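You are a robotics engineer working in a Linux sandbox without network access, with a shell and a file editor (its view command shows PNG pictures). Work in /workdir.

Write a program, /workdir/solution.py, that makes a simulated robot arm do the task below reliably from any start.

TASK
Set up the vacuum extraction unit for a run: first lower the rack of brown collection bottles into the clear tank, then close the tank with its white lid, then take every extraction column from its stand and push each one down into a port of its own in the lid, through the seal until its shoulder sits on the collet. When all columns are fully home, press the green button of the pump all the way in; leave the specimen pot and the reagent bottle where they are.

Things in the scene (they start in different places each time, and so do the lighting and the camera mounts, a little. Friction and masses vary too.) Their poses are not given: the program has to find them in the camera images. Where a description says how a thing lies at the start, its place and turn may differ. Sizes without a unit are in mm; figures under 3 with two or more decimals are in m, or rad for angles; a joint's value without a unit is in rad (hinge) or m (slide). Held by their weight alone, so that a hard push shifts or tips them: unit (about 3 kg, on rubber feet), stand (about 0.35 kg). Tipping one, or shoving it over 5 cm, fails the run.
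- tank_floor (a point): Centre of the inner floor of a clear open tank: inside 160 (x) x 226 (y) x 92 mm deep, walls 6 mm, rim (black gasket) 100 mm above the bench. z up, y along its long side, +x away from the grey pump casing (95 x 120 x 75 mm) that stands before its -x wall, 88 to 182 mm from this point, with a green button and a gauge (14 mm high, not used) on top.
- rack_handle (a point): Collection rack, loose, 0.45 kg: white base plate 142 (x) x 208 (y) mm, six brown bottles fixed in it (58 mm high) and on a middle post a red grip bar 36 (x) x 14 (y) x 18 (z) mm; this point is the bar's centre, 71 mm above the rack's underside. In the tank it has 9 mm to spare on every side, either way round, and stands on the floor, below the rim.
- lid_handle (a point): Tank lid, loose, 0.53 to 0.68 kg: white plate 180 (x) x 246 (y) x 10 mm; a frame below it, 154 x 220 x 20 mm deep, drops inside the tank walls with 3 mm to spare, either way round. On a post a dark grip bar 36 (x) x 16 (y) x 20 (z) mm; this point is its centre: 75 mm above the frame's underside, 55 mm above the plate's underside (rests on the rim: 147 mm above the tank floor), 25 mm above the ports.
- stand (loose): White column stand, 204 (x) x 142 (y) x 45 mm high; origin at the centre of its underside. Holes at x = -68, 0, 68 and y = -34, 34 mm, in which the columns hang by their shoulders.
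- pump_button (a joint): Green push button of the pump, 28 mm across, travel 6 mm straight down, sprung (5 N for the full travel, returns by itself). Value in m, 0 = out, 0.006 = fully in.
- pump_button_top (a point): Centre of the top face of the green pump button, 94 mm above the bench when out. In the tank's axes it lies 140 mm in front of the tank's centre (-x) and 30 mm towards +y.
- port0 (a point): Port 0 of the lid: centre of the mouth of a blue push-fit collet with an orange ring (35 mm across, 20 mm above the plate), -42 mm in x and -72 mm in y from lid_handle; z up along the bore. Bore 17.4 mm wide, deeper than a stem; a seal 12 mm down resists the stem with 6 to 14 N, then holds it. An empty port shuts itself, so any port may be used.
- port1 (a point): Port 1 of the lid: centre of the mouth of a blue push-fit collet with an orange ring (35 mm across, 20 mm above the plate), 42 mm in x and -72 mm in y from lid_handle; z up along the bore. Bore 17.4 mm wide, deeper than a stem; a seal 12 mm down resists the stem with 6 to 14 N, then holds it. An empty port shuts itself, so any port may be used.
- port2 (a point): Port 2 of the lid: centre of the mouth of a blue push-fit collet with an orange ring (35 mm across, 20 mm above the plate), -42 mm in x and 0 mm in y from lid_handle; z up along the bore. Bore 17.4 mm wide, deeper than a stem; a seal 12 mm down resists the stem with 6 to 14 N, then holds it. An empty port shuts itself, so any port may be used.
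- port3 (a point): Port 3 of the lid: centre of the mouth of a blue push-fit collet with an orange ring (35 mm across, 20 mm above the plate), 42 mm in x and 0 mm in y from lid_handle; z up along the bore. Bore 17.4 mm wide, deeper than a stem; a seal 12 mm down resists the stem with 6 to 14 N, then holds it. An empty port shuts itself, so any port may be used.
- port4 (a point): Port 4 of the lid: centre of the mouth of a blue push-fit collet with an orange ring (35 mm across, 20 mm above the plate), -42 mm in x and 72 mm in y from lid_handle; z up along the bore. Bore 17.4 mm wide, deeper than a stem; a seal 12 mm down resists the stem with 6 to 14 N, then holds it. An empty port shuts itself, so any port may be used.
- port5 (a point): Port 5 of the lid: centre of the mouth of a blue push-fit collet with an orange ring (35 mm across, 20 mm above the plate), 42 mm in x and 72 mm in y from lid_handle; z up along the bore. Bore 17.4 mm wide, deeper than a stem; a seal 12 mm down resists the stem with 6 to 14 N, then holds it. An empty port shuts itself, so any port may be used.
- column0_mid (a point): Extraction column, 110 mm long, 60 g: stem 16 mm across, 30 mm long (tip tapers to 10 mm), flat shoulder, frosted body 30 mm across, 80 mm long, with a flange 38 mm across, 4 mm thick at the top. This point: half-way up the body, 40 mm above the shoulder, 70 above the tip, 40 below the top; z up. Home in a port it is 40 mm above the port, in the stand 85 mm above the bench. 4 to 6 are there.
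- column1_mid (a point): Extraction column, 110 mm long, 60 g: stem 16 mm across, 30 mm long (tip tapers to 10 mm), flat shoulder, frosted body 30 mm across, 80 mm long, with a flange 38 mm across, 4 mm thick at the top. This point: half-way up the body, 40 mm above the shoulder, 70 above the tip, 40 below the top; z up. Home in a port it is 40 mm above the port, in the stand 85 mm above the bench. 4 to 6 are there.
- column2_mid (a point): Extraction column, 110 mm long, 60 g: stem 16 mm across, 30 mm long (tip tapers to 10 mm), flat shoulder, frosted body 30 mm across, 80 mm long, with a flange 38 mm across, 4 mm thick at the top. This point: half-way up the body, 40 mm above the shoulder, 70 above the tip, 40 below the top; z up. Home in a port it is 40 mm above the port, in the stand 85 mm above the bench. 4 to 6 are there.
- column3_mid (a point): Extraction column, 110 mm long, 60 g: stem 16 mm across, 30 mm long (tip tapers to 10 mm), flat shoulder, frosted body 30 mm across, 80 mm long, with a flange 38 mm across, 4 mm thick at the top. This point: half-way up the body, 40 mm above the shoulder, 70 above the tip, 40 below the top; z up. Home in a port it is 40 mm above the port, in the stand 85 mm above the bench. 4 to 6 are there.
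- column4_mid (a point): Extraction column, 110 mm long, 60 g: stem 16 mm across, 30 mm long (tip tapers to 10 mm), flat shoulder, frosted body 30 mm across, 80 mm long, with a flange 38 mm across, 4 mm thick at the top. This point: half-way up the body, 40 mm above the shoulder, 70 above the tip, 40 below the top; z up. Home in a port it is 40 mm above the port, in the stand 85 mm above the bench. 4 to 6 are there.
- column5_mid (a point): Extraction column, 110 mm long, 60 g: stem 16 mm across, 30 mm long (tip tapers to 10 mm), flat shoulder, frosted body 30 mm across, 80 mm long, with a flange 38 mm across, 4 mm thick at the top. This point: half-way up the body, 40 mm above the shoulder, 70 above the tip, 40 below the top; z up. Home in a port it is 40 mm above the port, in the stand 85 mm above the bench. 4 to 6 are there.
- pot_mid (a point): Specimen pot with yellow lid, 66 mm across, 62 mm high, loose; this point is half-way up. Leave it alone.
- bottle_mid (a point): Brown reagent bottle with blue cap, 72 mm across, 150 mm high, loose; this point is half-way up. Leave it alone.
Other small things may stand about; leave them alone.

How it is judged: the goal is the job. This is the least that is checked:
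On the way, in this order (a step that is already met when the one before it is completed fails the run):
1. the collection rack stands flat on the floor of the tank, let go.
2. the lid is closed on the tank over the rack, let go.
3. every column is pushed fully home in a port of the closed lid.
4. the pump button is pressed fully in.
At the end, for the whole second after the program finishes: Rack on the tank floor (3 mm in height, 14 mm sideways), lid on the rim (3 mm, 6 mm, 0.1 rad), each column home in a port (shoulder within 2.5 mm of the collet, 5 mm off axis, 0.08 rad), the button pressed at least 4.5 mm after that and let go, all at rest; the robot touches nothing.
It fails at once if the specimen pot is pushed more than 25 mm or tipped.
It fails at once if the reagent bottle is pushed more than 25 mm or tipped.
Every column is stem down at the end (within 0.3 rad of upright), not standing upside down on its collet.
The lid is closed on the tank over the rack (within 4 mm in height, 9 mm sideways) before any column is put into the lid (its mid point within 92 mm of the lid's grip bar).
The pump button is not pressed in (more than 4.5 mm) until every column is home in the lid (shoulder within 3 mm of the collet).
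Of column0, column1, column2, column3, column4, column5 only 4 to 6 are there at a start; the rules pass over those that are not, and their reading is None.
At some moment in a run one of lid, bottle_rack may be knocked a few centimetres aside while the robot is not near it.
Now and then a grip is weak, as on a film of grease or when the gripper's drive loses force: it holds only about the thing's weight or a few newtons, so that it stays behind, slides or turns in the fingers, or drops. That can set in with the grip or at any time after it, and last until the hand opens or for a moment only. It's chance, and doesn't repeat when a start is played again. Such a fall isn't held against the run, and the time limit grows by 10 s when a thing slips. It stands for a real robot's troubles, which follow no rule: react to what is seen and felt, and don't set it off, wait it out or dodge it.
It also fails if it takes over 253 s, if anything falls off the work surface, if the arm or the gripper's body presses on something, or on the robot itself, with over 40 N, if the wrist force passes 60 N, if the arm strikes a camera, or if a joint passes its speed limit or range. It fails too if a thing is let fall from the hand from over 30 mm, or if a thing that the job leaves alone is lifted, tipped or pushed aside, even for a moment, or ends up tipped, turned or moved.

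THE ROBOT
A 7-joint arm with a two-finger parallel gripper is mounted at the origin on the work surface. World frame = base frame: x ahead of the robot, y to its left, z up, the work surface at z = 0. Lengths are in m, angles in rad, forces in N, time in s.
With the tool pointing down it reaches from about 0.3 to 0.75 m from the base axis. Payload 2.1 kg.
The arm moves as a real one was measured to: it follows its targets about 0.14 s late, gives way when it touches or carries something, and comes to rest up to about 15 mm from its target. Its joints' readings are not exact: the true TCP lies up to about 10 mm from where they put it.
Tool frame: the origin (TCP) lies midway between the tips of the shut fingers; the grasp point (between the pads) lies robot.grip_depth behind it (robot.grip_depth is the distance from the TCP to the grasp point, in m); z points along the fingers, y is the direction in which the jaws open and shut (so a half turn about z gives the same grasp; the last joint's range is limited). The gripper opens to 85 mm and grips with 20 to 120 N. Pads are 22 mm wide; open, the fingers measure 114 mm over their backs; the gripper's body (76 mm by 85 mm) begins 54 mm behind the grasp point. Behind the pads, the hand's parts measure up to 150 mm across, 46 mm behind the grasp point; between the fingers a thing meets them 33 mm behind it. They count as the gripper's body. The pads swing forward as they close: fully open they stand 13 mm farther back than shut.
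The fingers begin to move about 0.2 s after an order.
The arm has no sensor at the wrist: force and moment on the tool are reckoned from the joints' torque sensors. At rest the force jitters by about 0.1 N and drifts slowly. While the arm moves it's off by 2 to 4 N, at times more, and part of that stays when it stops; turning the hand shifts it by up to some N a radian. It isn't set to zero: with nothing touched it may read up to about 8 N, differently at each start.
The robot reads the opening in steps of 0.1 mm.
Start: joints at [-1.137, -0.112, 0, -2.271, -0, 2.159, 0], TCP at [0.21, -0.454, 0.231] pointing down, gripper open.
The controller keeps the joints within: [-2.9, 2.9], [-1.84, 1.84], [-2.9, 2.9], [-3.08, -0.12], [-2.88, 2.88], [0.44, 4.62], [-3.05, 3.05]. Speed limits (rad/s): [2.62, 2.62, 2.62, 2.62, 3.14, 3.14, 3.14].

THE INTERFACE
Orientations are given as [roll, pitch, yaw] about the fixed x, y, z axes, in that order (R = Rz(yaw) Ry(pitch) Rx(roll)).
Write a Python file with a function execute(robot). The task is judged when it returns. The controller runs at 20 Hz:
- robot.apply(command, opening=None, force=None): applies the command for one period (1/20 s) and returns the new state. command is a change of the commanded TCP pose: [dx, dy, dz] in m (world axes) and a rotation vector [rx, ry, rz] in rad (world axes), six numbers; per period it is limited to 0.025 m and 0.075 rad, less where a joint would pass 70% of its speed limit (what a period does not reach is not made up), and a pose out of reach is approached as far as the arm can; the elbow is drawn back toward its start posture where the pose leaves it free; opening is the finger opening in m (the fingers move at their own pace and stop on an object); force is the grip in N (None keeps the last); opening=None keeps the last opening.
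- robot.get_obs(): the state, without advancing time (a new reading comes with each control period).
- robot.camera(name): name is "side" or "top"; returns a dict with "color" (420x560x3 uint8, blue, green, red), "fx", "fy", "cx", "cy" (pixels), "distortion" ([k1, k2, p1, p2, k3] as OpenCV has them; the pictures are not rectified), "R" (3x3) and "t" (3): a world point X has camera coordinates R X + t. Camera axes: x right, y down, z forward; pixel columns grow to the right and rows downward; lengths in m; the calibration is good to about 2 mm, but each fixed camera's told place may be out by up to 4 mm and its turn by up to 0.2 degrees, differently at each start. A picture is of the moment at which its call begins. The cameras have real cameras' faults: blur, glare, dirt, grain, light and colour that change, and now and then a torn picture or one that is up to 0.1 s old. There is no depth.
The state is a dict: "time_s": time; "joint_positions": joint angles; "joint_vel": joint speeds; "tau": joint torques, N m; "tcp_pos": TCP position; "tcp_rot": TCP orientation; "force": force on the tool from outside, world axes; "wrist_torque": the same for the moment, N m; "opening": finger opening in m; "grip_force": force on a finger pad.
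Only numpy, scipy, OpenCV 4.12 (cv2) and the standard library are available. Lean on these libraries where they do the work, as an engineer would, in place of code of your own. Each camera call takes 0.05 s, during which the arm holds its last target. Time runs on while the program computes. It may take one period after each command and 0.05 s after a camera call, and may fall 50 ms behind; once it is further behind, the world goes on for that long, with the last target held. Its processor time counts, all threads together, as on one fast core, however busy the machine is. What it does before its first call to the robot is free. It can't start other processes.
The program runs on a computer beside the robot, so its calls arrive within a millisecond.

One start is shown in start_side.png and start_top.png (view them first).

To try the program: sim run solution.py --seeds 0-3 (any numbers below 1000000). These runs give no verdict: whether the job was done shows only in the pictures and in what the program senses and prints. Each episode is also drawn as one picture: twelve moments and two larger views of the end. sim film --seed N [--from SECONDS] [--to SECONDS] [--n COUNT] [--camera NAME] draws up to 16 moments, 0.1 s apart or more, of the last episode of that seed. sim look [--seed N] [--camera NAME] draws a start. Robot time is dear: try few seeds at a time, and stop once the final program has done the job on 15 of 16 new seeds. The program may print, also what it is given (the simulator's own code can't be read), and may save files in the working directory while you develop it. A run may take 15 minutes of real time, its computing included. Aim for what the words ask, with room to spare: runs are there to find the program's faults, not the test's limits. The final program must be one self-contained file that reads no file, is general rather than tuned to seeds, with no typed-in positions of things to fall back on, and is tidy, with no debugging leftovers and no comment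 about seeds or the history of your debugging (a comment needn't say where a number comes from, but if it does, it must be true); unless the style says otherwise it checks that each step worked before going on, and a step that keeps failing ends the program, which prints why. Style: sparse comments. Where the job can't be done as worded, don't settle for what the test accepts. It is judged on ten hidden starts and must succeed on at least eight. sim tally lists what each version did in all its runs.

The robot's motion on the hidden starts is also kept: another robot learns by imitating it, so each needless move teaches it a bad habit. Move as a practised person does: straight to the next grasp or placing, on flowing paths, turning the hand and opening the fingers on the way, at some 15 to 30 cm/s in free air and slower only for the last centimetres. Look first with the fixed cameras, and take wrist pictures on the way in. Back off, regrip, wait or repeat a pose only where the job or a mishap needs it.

View /workdir/start_side.png

View /workdir/start_top.png

```bash
cd /workdir; ls -la; sim --help; sim run --help; sim look --help; sim film --help; nproc; python3 -c "import cv2,scipy,numpy;print(cv2.__version__,scipy.__version__,numpy.__version__)"; pip list 2>/dev/null
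```

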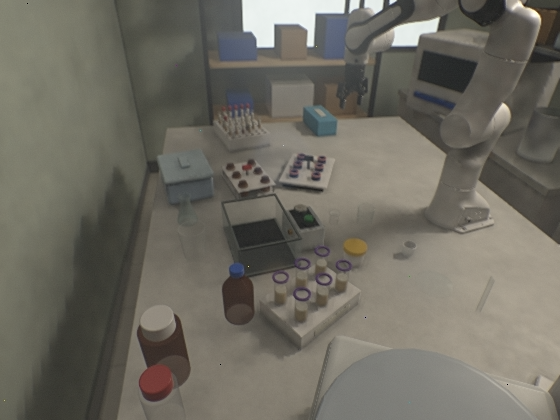

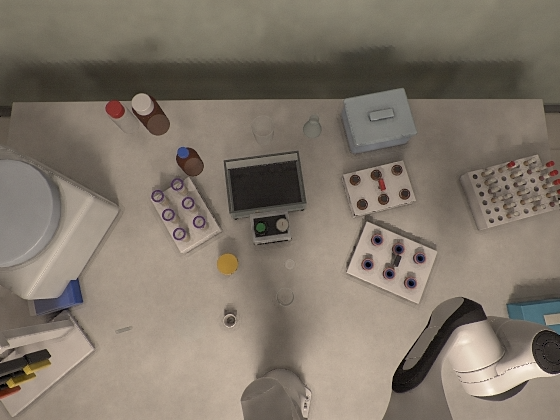

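```text
total 592
drwxr-xr-x  3 agent agent   4096 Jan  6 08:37 .
drwxr-xr-x 23 root  root    4096 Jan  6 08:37 ..
drwxr-xr-x  2 agent agent   4096 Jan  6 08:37 pics
-rw-r--r--  1 agent agent 276295 Jan  1  1970 start_side.png
-rw-r--r--  1 agent agent 313122 Jan  1  1970 start_top.png
usage: sim [-h] {run,look,film,tally} ...

positional arguments:
  {run,look,film,tally}

options:
  -h, --help            show this help message and exit
usage: sim run [-h] [--seeds SEEDS] [--film] program

positional arguments:
  program

options:
  -h, --help     show this help message and exit
  --seeds SEEDS
  --film
usage: sim look [-h] [--seed SEED] [--camera CAMERA]

options:
  -h, --help       show this help message and exit
  --seed SEED
  --camera CAMERA
usage: sim film [-h] [--seed SEED] [--from START] [--to STOP] [--n N]
                [--camera CAMERA]

options:
  -h, --help       show this help message and exit
  --seed SEED
  --from START
  --to STOP
  --n N
  --camera CAMERA
4
4.12.0 1.16.1 2.3.5
```

```bash
cd /workdir; mkdir -p dev data; cat > dev/grab.py <<'E'
import numpy as np, pickle, os, glob
def execute(robot):
    o=robot.get_obs()
    print(o, robot.grip_depth, [a for a in dir(robot) if not a.startswith('_')])
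    d={'obs':o,'top':[],'side':[]}
    for i in range(6):
        for n in ('top','side'): d[n].append(robot.camera(n))
    for n in ('top','side'): print({k:v for k,v in d[n][0].items() if k!='color'})
    k=len(glob.glob('data/s*.pkl'))
    pickle.dump(d,open('data/s%d.pkl'%k,'wb'))
E
time sim run dev/grab.py --seeds 0-1; ls data pics; sim tally
```

```text
seed 0: ran (1.9 s)
  peaks (forces smoothed over 0.04 s; joint_speed as a share of its limit): {'wrist_N': 0.03, 'joint_speed': 0.0}
  printed:
    {'time_s': 0.0, 'joint_positions': array([-1.13702443e+00, -1.10439853e-01,  6.35180257e-05, -2.27044729e+00,
           -2.85171281e-07,  2.15901441e+00,  4.61807992e-05]), 'joint_vel': array([-0.0022834 , -0.00121921, -0.00187336, -0.00036856,  0.00131017,
            0.00316466, -0.0003269 ]), 'tau': array([-1.13454047e+00, -2.84463527e+01, -1.18929332e+00,  2.44704285e+01,
            4.15466073e-01,  2.91981833e+00,  2.02391657e-02]), 'tcp_pos': array([ 0.2101703 , -0.45366794,  0.23087832]), 'tcp_rot': array([ 3.14158537e+00,  9.93021582e-04, -1.13700733e+00]), 'force': array([ 1.53245741,  1.63180617, -2.64948115]), 'wrist_torque': array([ 0.25264632, -0.13682307,  0.06112453]), 'grip_force': 0.0, 'opening': 0.08537600000000001} 0.0187 ['PlanningError', 'apply', 'camera', 'get_obs', 'grip_depth']
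    {'fx': 378.0991666666667, 'fy': 377.6208333333334, 'cx': 283.57166666666666, 'cy': 209.75083333333333, 'distortion': array([-0.0562 ,  0.06441,  0.0006 ,  0.00081, -0.02084]), 'R': array([[-0.00586847, -0.99998106,  0.00185625],
           [-0.98160264,  0.00540633, -0.19085866],
           [ 0.19084501, -0.00294215, -0.98161577]]), 't': array([-0.01415213,  0.55525379,  1.11979604])}
    {'fx': 377.475, 'fy': 377.06666666666666, 'cx': 287.94083333333333, 'cy': 210.02499999999998, 'distortion': array([-5.457e-02,  6.415e-02,  2.800e-04, -1.000e-05, -2.073e-02]), 'R': array([[-0.97716889,  0.21184472,  0.01621055],
           [ 0.10248814,  0.53682562, -0.83744518],
           [-0.18611058, -0.81666399, -0.54628086]]), 't': array([0.54163997, 0.02281881, 1.27906065])}
seed 1: ran (1.9 s)
  peaks (forces smoothed over 0.04 s; joint_speed as a share of its limit): {'wrist_N': 0.03, 'joint_speed': 0.0}
  printed:
    {'time_s': 0.0, 'joint_positions': array([-1.13699489e+00, -1.10412779e-01,  2.23178153e-05, -2.27047669e+00,
            8.06033718e-06,  2.15909255e+00, -1.22129161e-05]), 'joint_vel': array([-0.00194632, -0.00036315,  0.00252449,  0.00162558,  0.00159953,
            0.00141495,  0.0003335 ]), 'tau': array([  0.59163685, -27.4856156 ,   0.53610374,  22.68737518,
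             0.71891965,   2.26061702,  -0.08541474]), 'tcp_pos': array([ 0.21016974, -0.45367553,  0.23085832]), 'tcp_rot': array([-3.14158840e+00,  9.71360464e-04, -1.13696497e+00]), 'force': array([-0.11990549, -2.49221086, -0.70847393]), 'wrist_torque': array([-0.00503947,  0.00744388, -0.04027264]), 'grip_force': 0.0, 'opening': 0.08537600000000001} 0.0187 ['PlanningError', 'apply', 'camera', 'get_obs', 'grip_depth']
    {'fx': 378.0991666666667, 'fy': 377.6208333333334, 'cx': 283.57166666666666, 'cy': 209.75083333333333, 'distortion': array([-0.0562 ,  0.06441,  0.0006 ,  0.00081, -0.02084]), 'R': array([[-4.20157095e-02, -9.99085400e-01, -7.93997866e-03],
           [-9.79150675e-01,  4.27555736e-02, -1.98584785e-01],
           [ 1.98742638e-01, -5.69245178e-04, -9.80051550e-01]]), 't': array([0.01899732, 0.55362943, 1.14051643])}
    {'fx': 377.475, 'fy': 377.06666666666666, 'cx': 287.94083333333333, 'cy': 210.02499999999998, 'distortion': array([-5.457e-02,  6.415e-02,  2.800e-04, -1.000e-05, -2.073e-02]), 'R': array([[-0.97101799,  0.23821668, -0.01941341],
           [ 0.14770743,  0.53425493, -0.83231856],
           [-0.18790045, -0.8110638 , -0.55395752]]), 't': array([ 0.53433331, -0.00894291,  1.30028687])}
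2 run
data:
s0.pkl
s1.pkl

pics:
version 1, dev/grab.py: 2 runs, on seeds 0-1; peak wrist force 0 N, highest fall 0 mm, largest shift of a thing to be left alone 0 mm
The program as it stands hasn't run.

real	0m13.921s
user	0m0.037s
sys	0m0.008s
```

```bash
cd /workdir; for s in 2 3 4 5 6 7; do sim look --seed $s; done; ls pics; cat > dev/v.py <<'E'
import pickle,cv2,numpy as np
for s in (0,1):
    d=pickle.load(open(f'data/s{s}.pkl','rb'))
    for n in('top','side'):
        im=np.median([c['color'] for c in d[n]],0).astype(np.uint8)
        c=d[n][0];print(-c['R'].T@c['t'])
        crop=im[110:330,120:460] if n=='top' else im[130:370,150:420]
        cv2.imwrite(f'data/c{s}{n}.png',cv2.resize(crop,None,fx=4,fy=4,interpolation=cv2.INTER_CUBIC))
E
python3 dev/v.py
```

View /workdir/data/c0top.png

View /workdir/data/c0side.png

```text
picture: /workdir/pics/look_1.png
picture: /workdir/pics/look_2.png
picture: /workdir/pics/look_3.png
picture: /workdir/pics/look_4.png
picture: /workdir/pics/look_5.png
picture: /workdir/pics/look_6.png
look_1.png
look_2.png
look_3.png
look_4.png
look_5.png
look_6.png
[ 0.33124804 -0.01385914  1.20521072]
[0.76498178 0.91756949 0.70905557]
[ 0.31621557 -0.00404156  1.22785811]
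[0.76449268 0.93210629 0.72323357]
```

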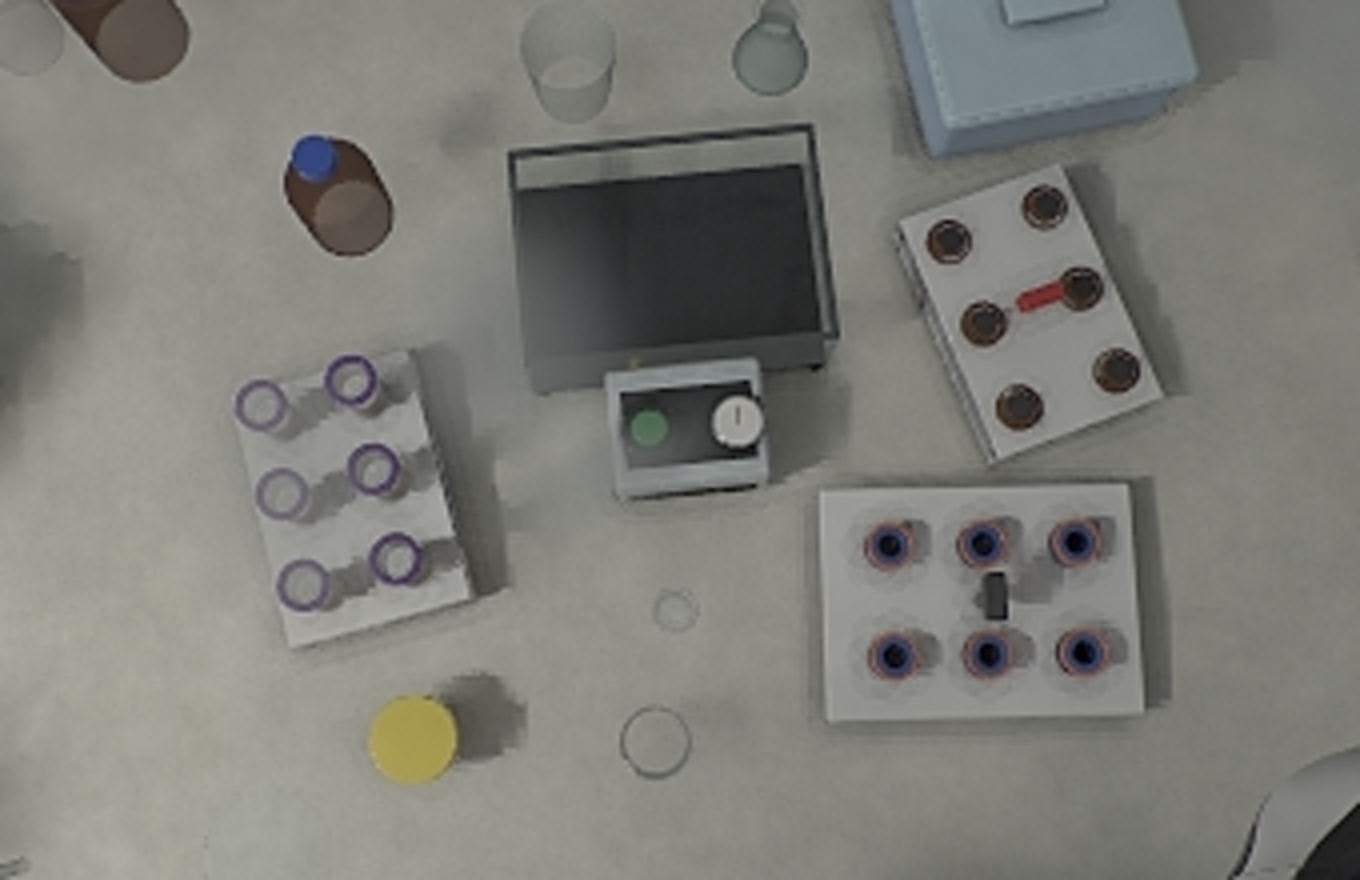

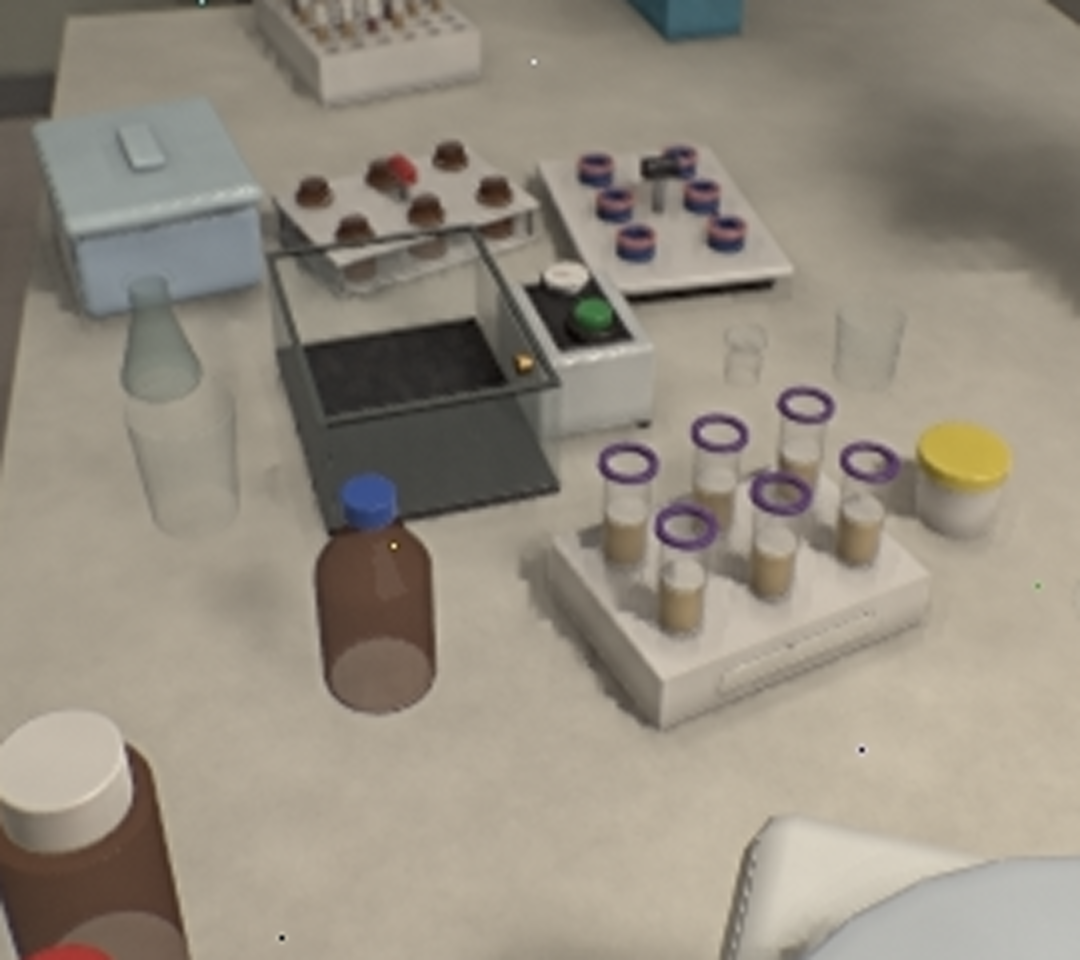

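```bash
cd /workdir; python3 -c "
import cv2,numpy as np
ims=[cv2.imread(f'pics/look_{i}.png') for i in range(1,7)]
print(ims[0].shape)
cv2.imwrite('data/l.png',np.vstack(ims[:3]));cv2.imwrite('data/l2.png',np.vstack(ims[3:]))"
```

View /workdir/data/l.png

View /workdir/data/l2.png

```text
(420, 560, 3)
```

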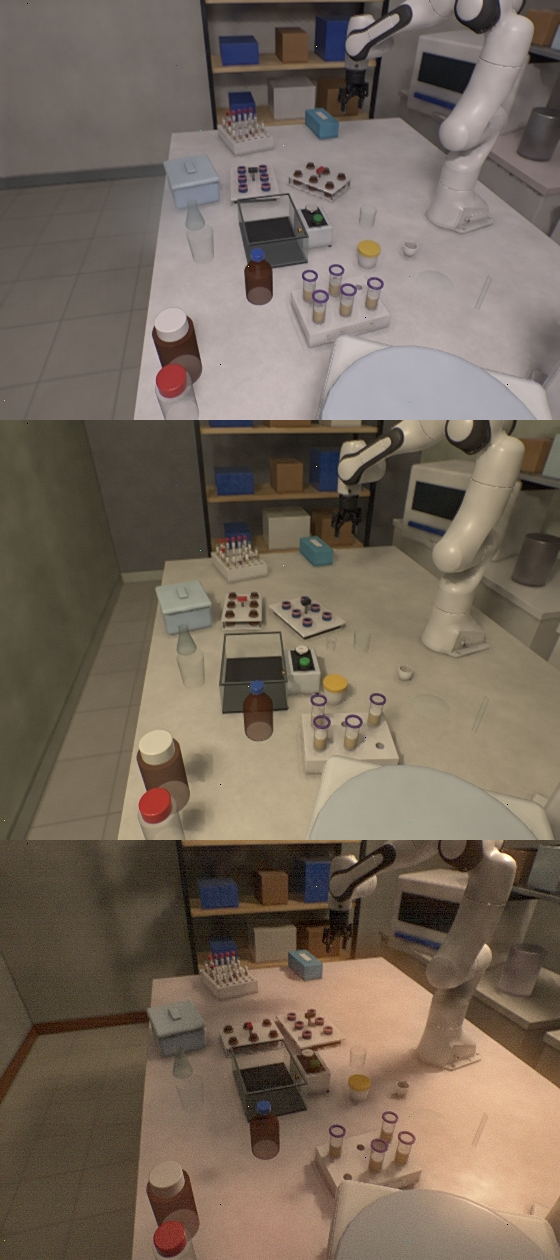

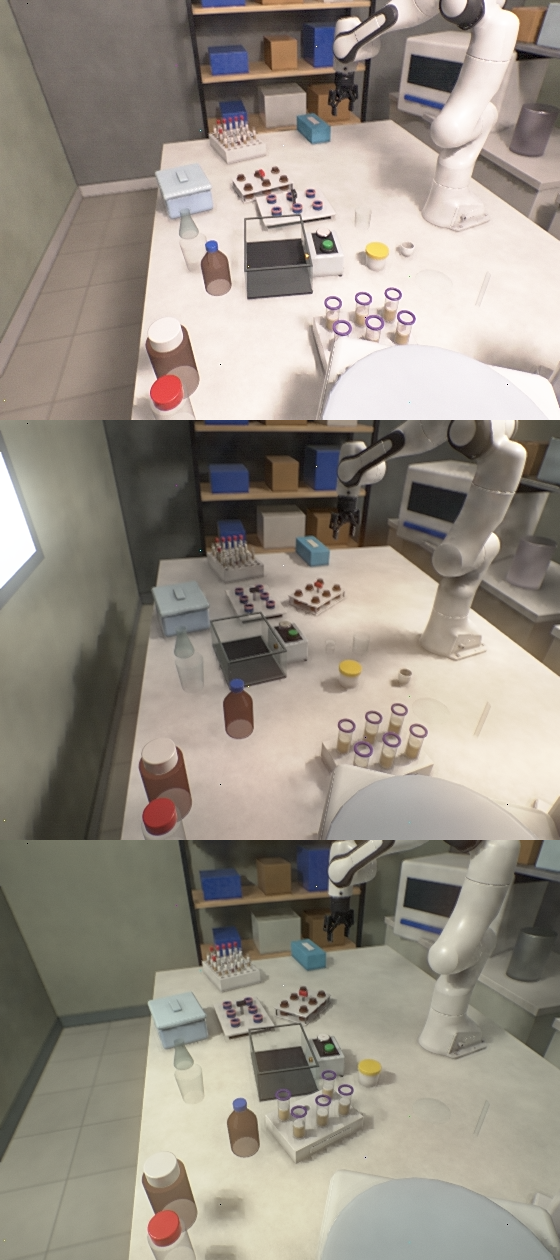

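```bash
cd /workdir; sed -i '/print(/d; s/    for n in (.top.,.side.): $//' dev/grab.py; for s in $(seq 2 15); do sim run dev/grab.py --seeds $s >/dev/null; done; ls data; python3 -c "
import cv2,numpy as np,pickle
ims=[pickle.load(open(f'data/s{i}.pkl','rb'))['top'][0]['color'][90:350,100:480] for i in range(16)]
cv2.imwrite('data/l.png',np.vstack([np.hstack(ims[i:i+4]) for i in range(0,16,4)]))"
```

View /workdir/data/l.png

```text
c0side.png
c0top.png
c1side.png
c1top.png
l.png
l2.png
s0.pkl
s1.pkl
s10.pkl
s11.pkl
s12.pkl
s13.pkl
s14.pkl
s15.pkl
s2.pkl
s3.pkl
s4.pkl
s5.pkl
s6.pkl
s7.pkl
s8.pkl
s9.pkl
```

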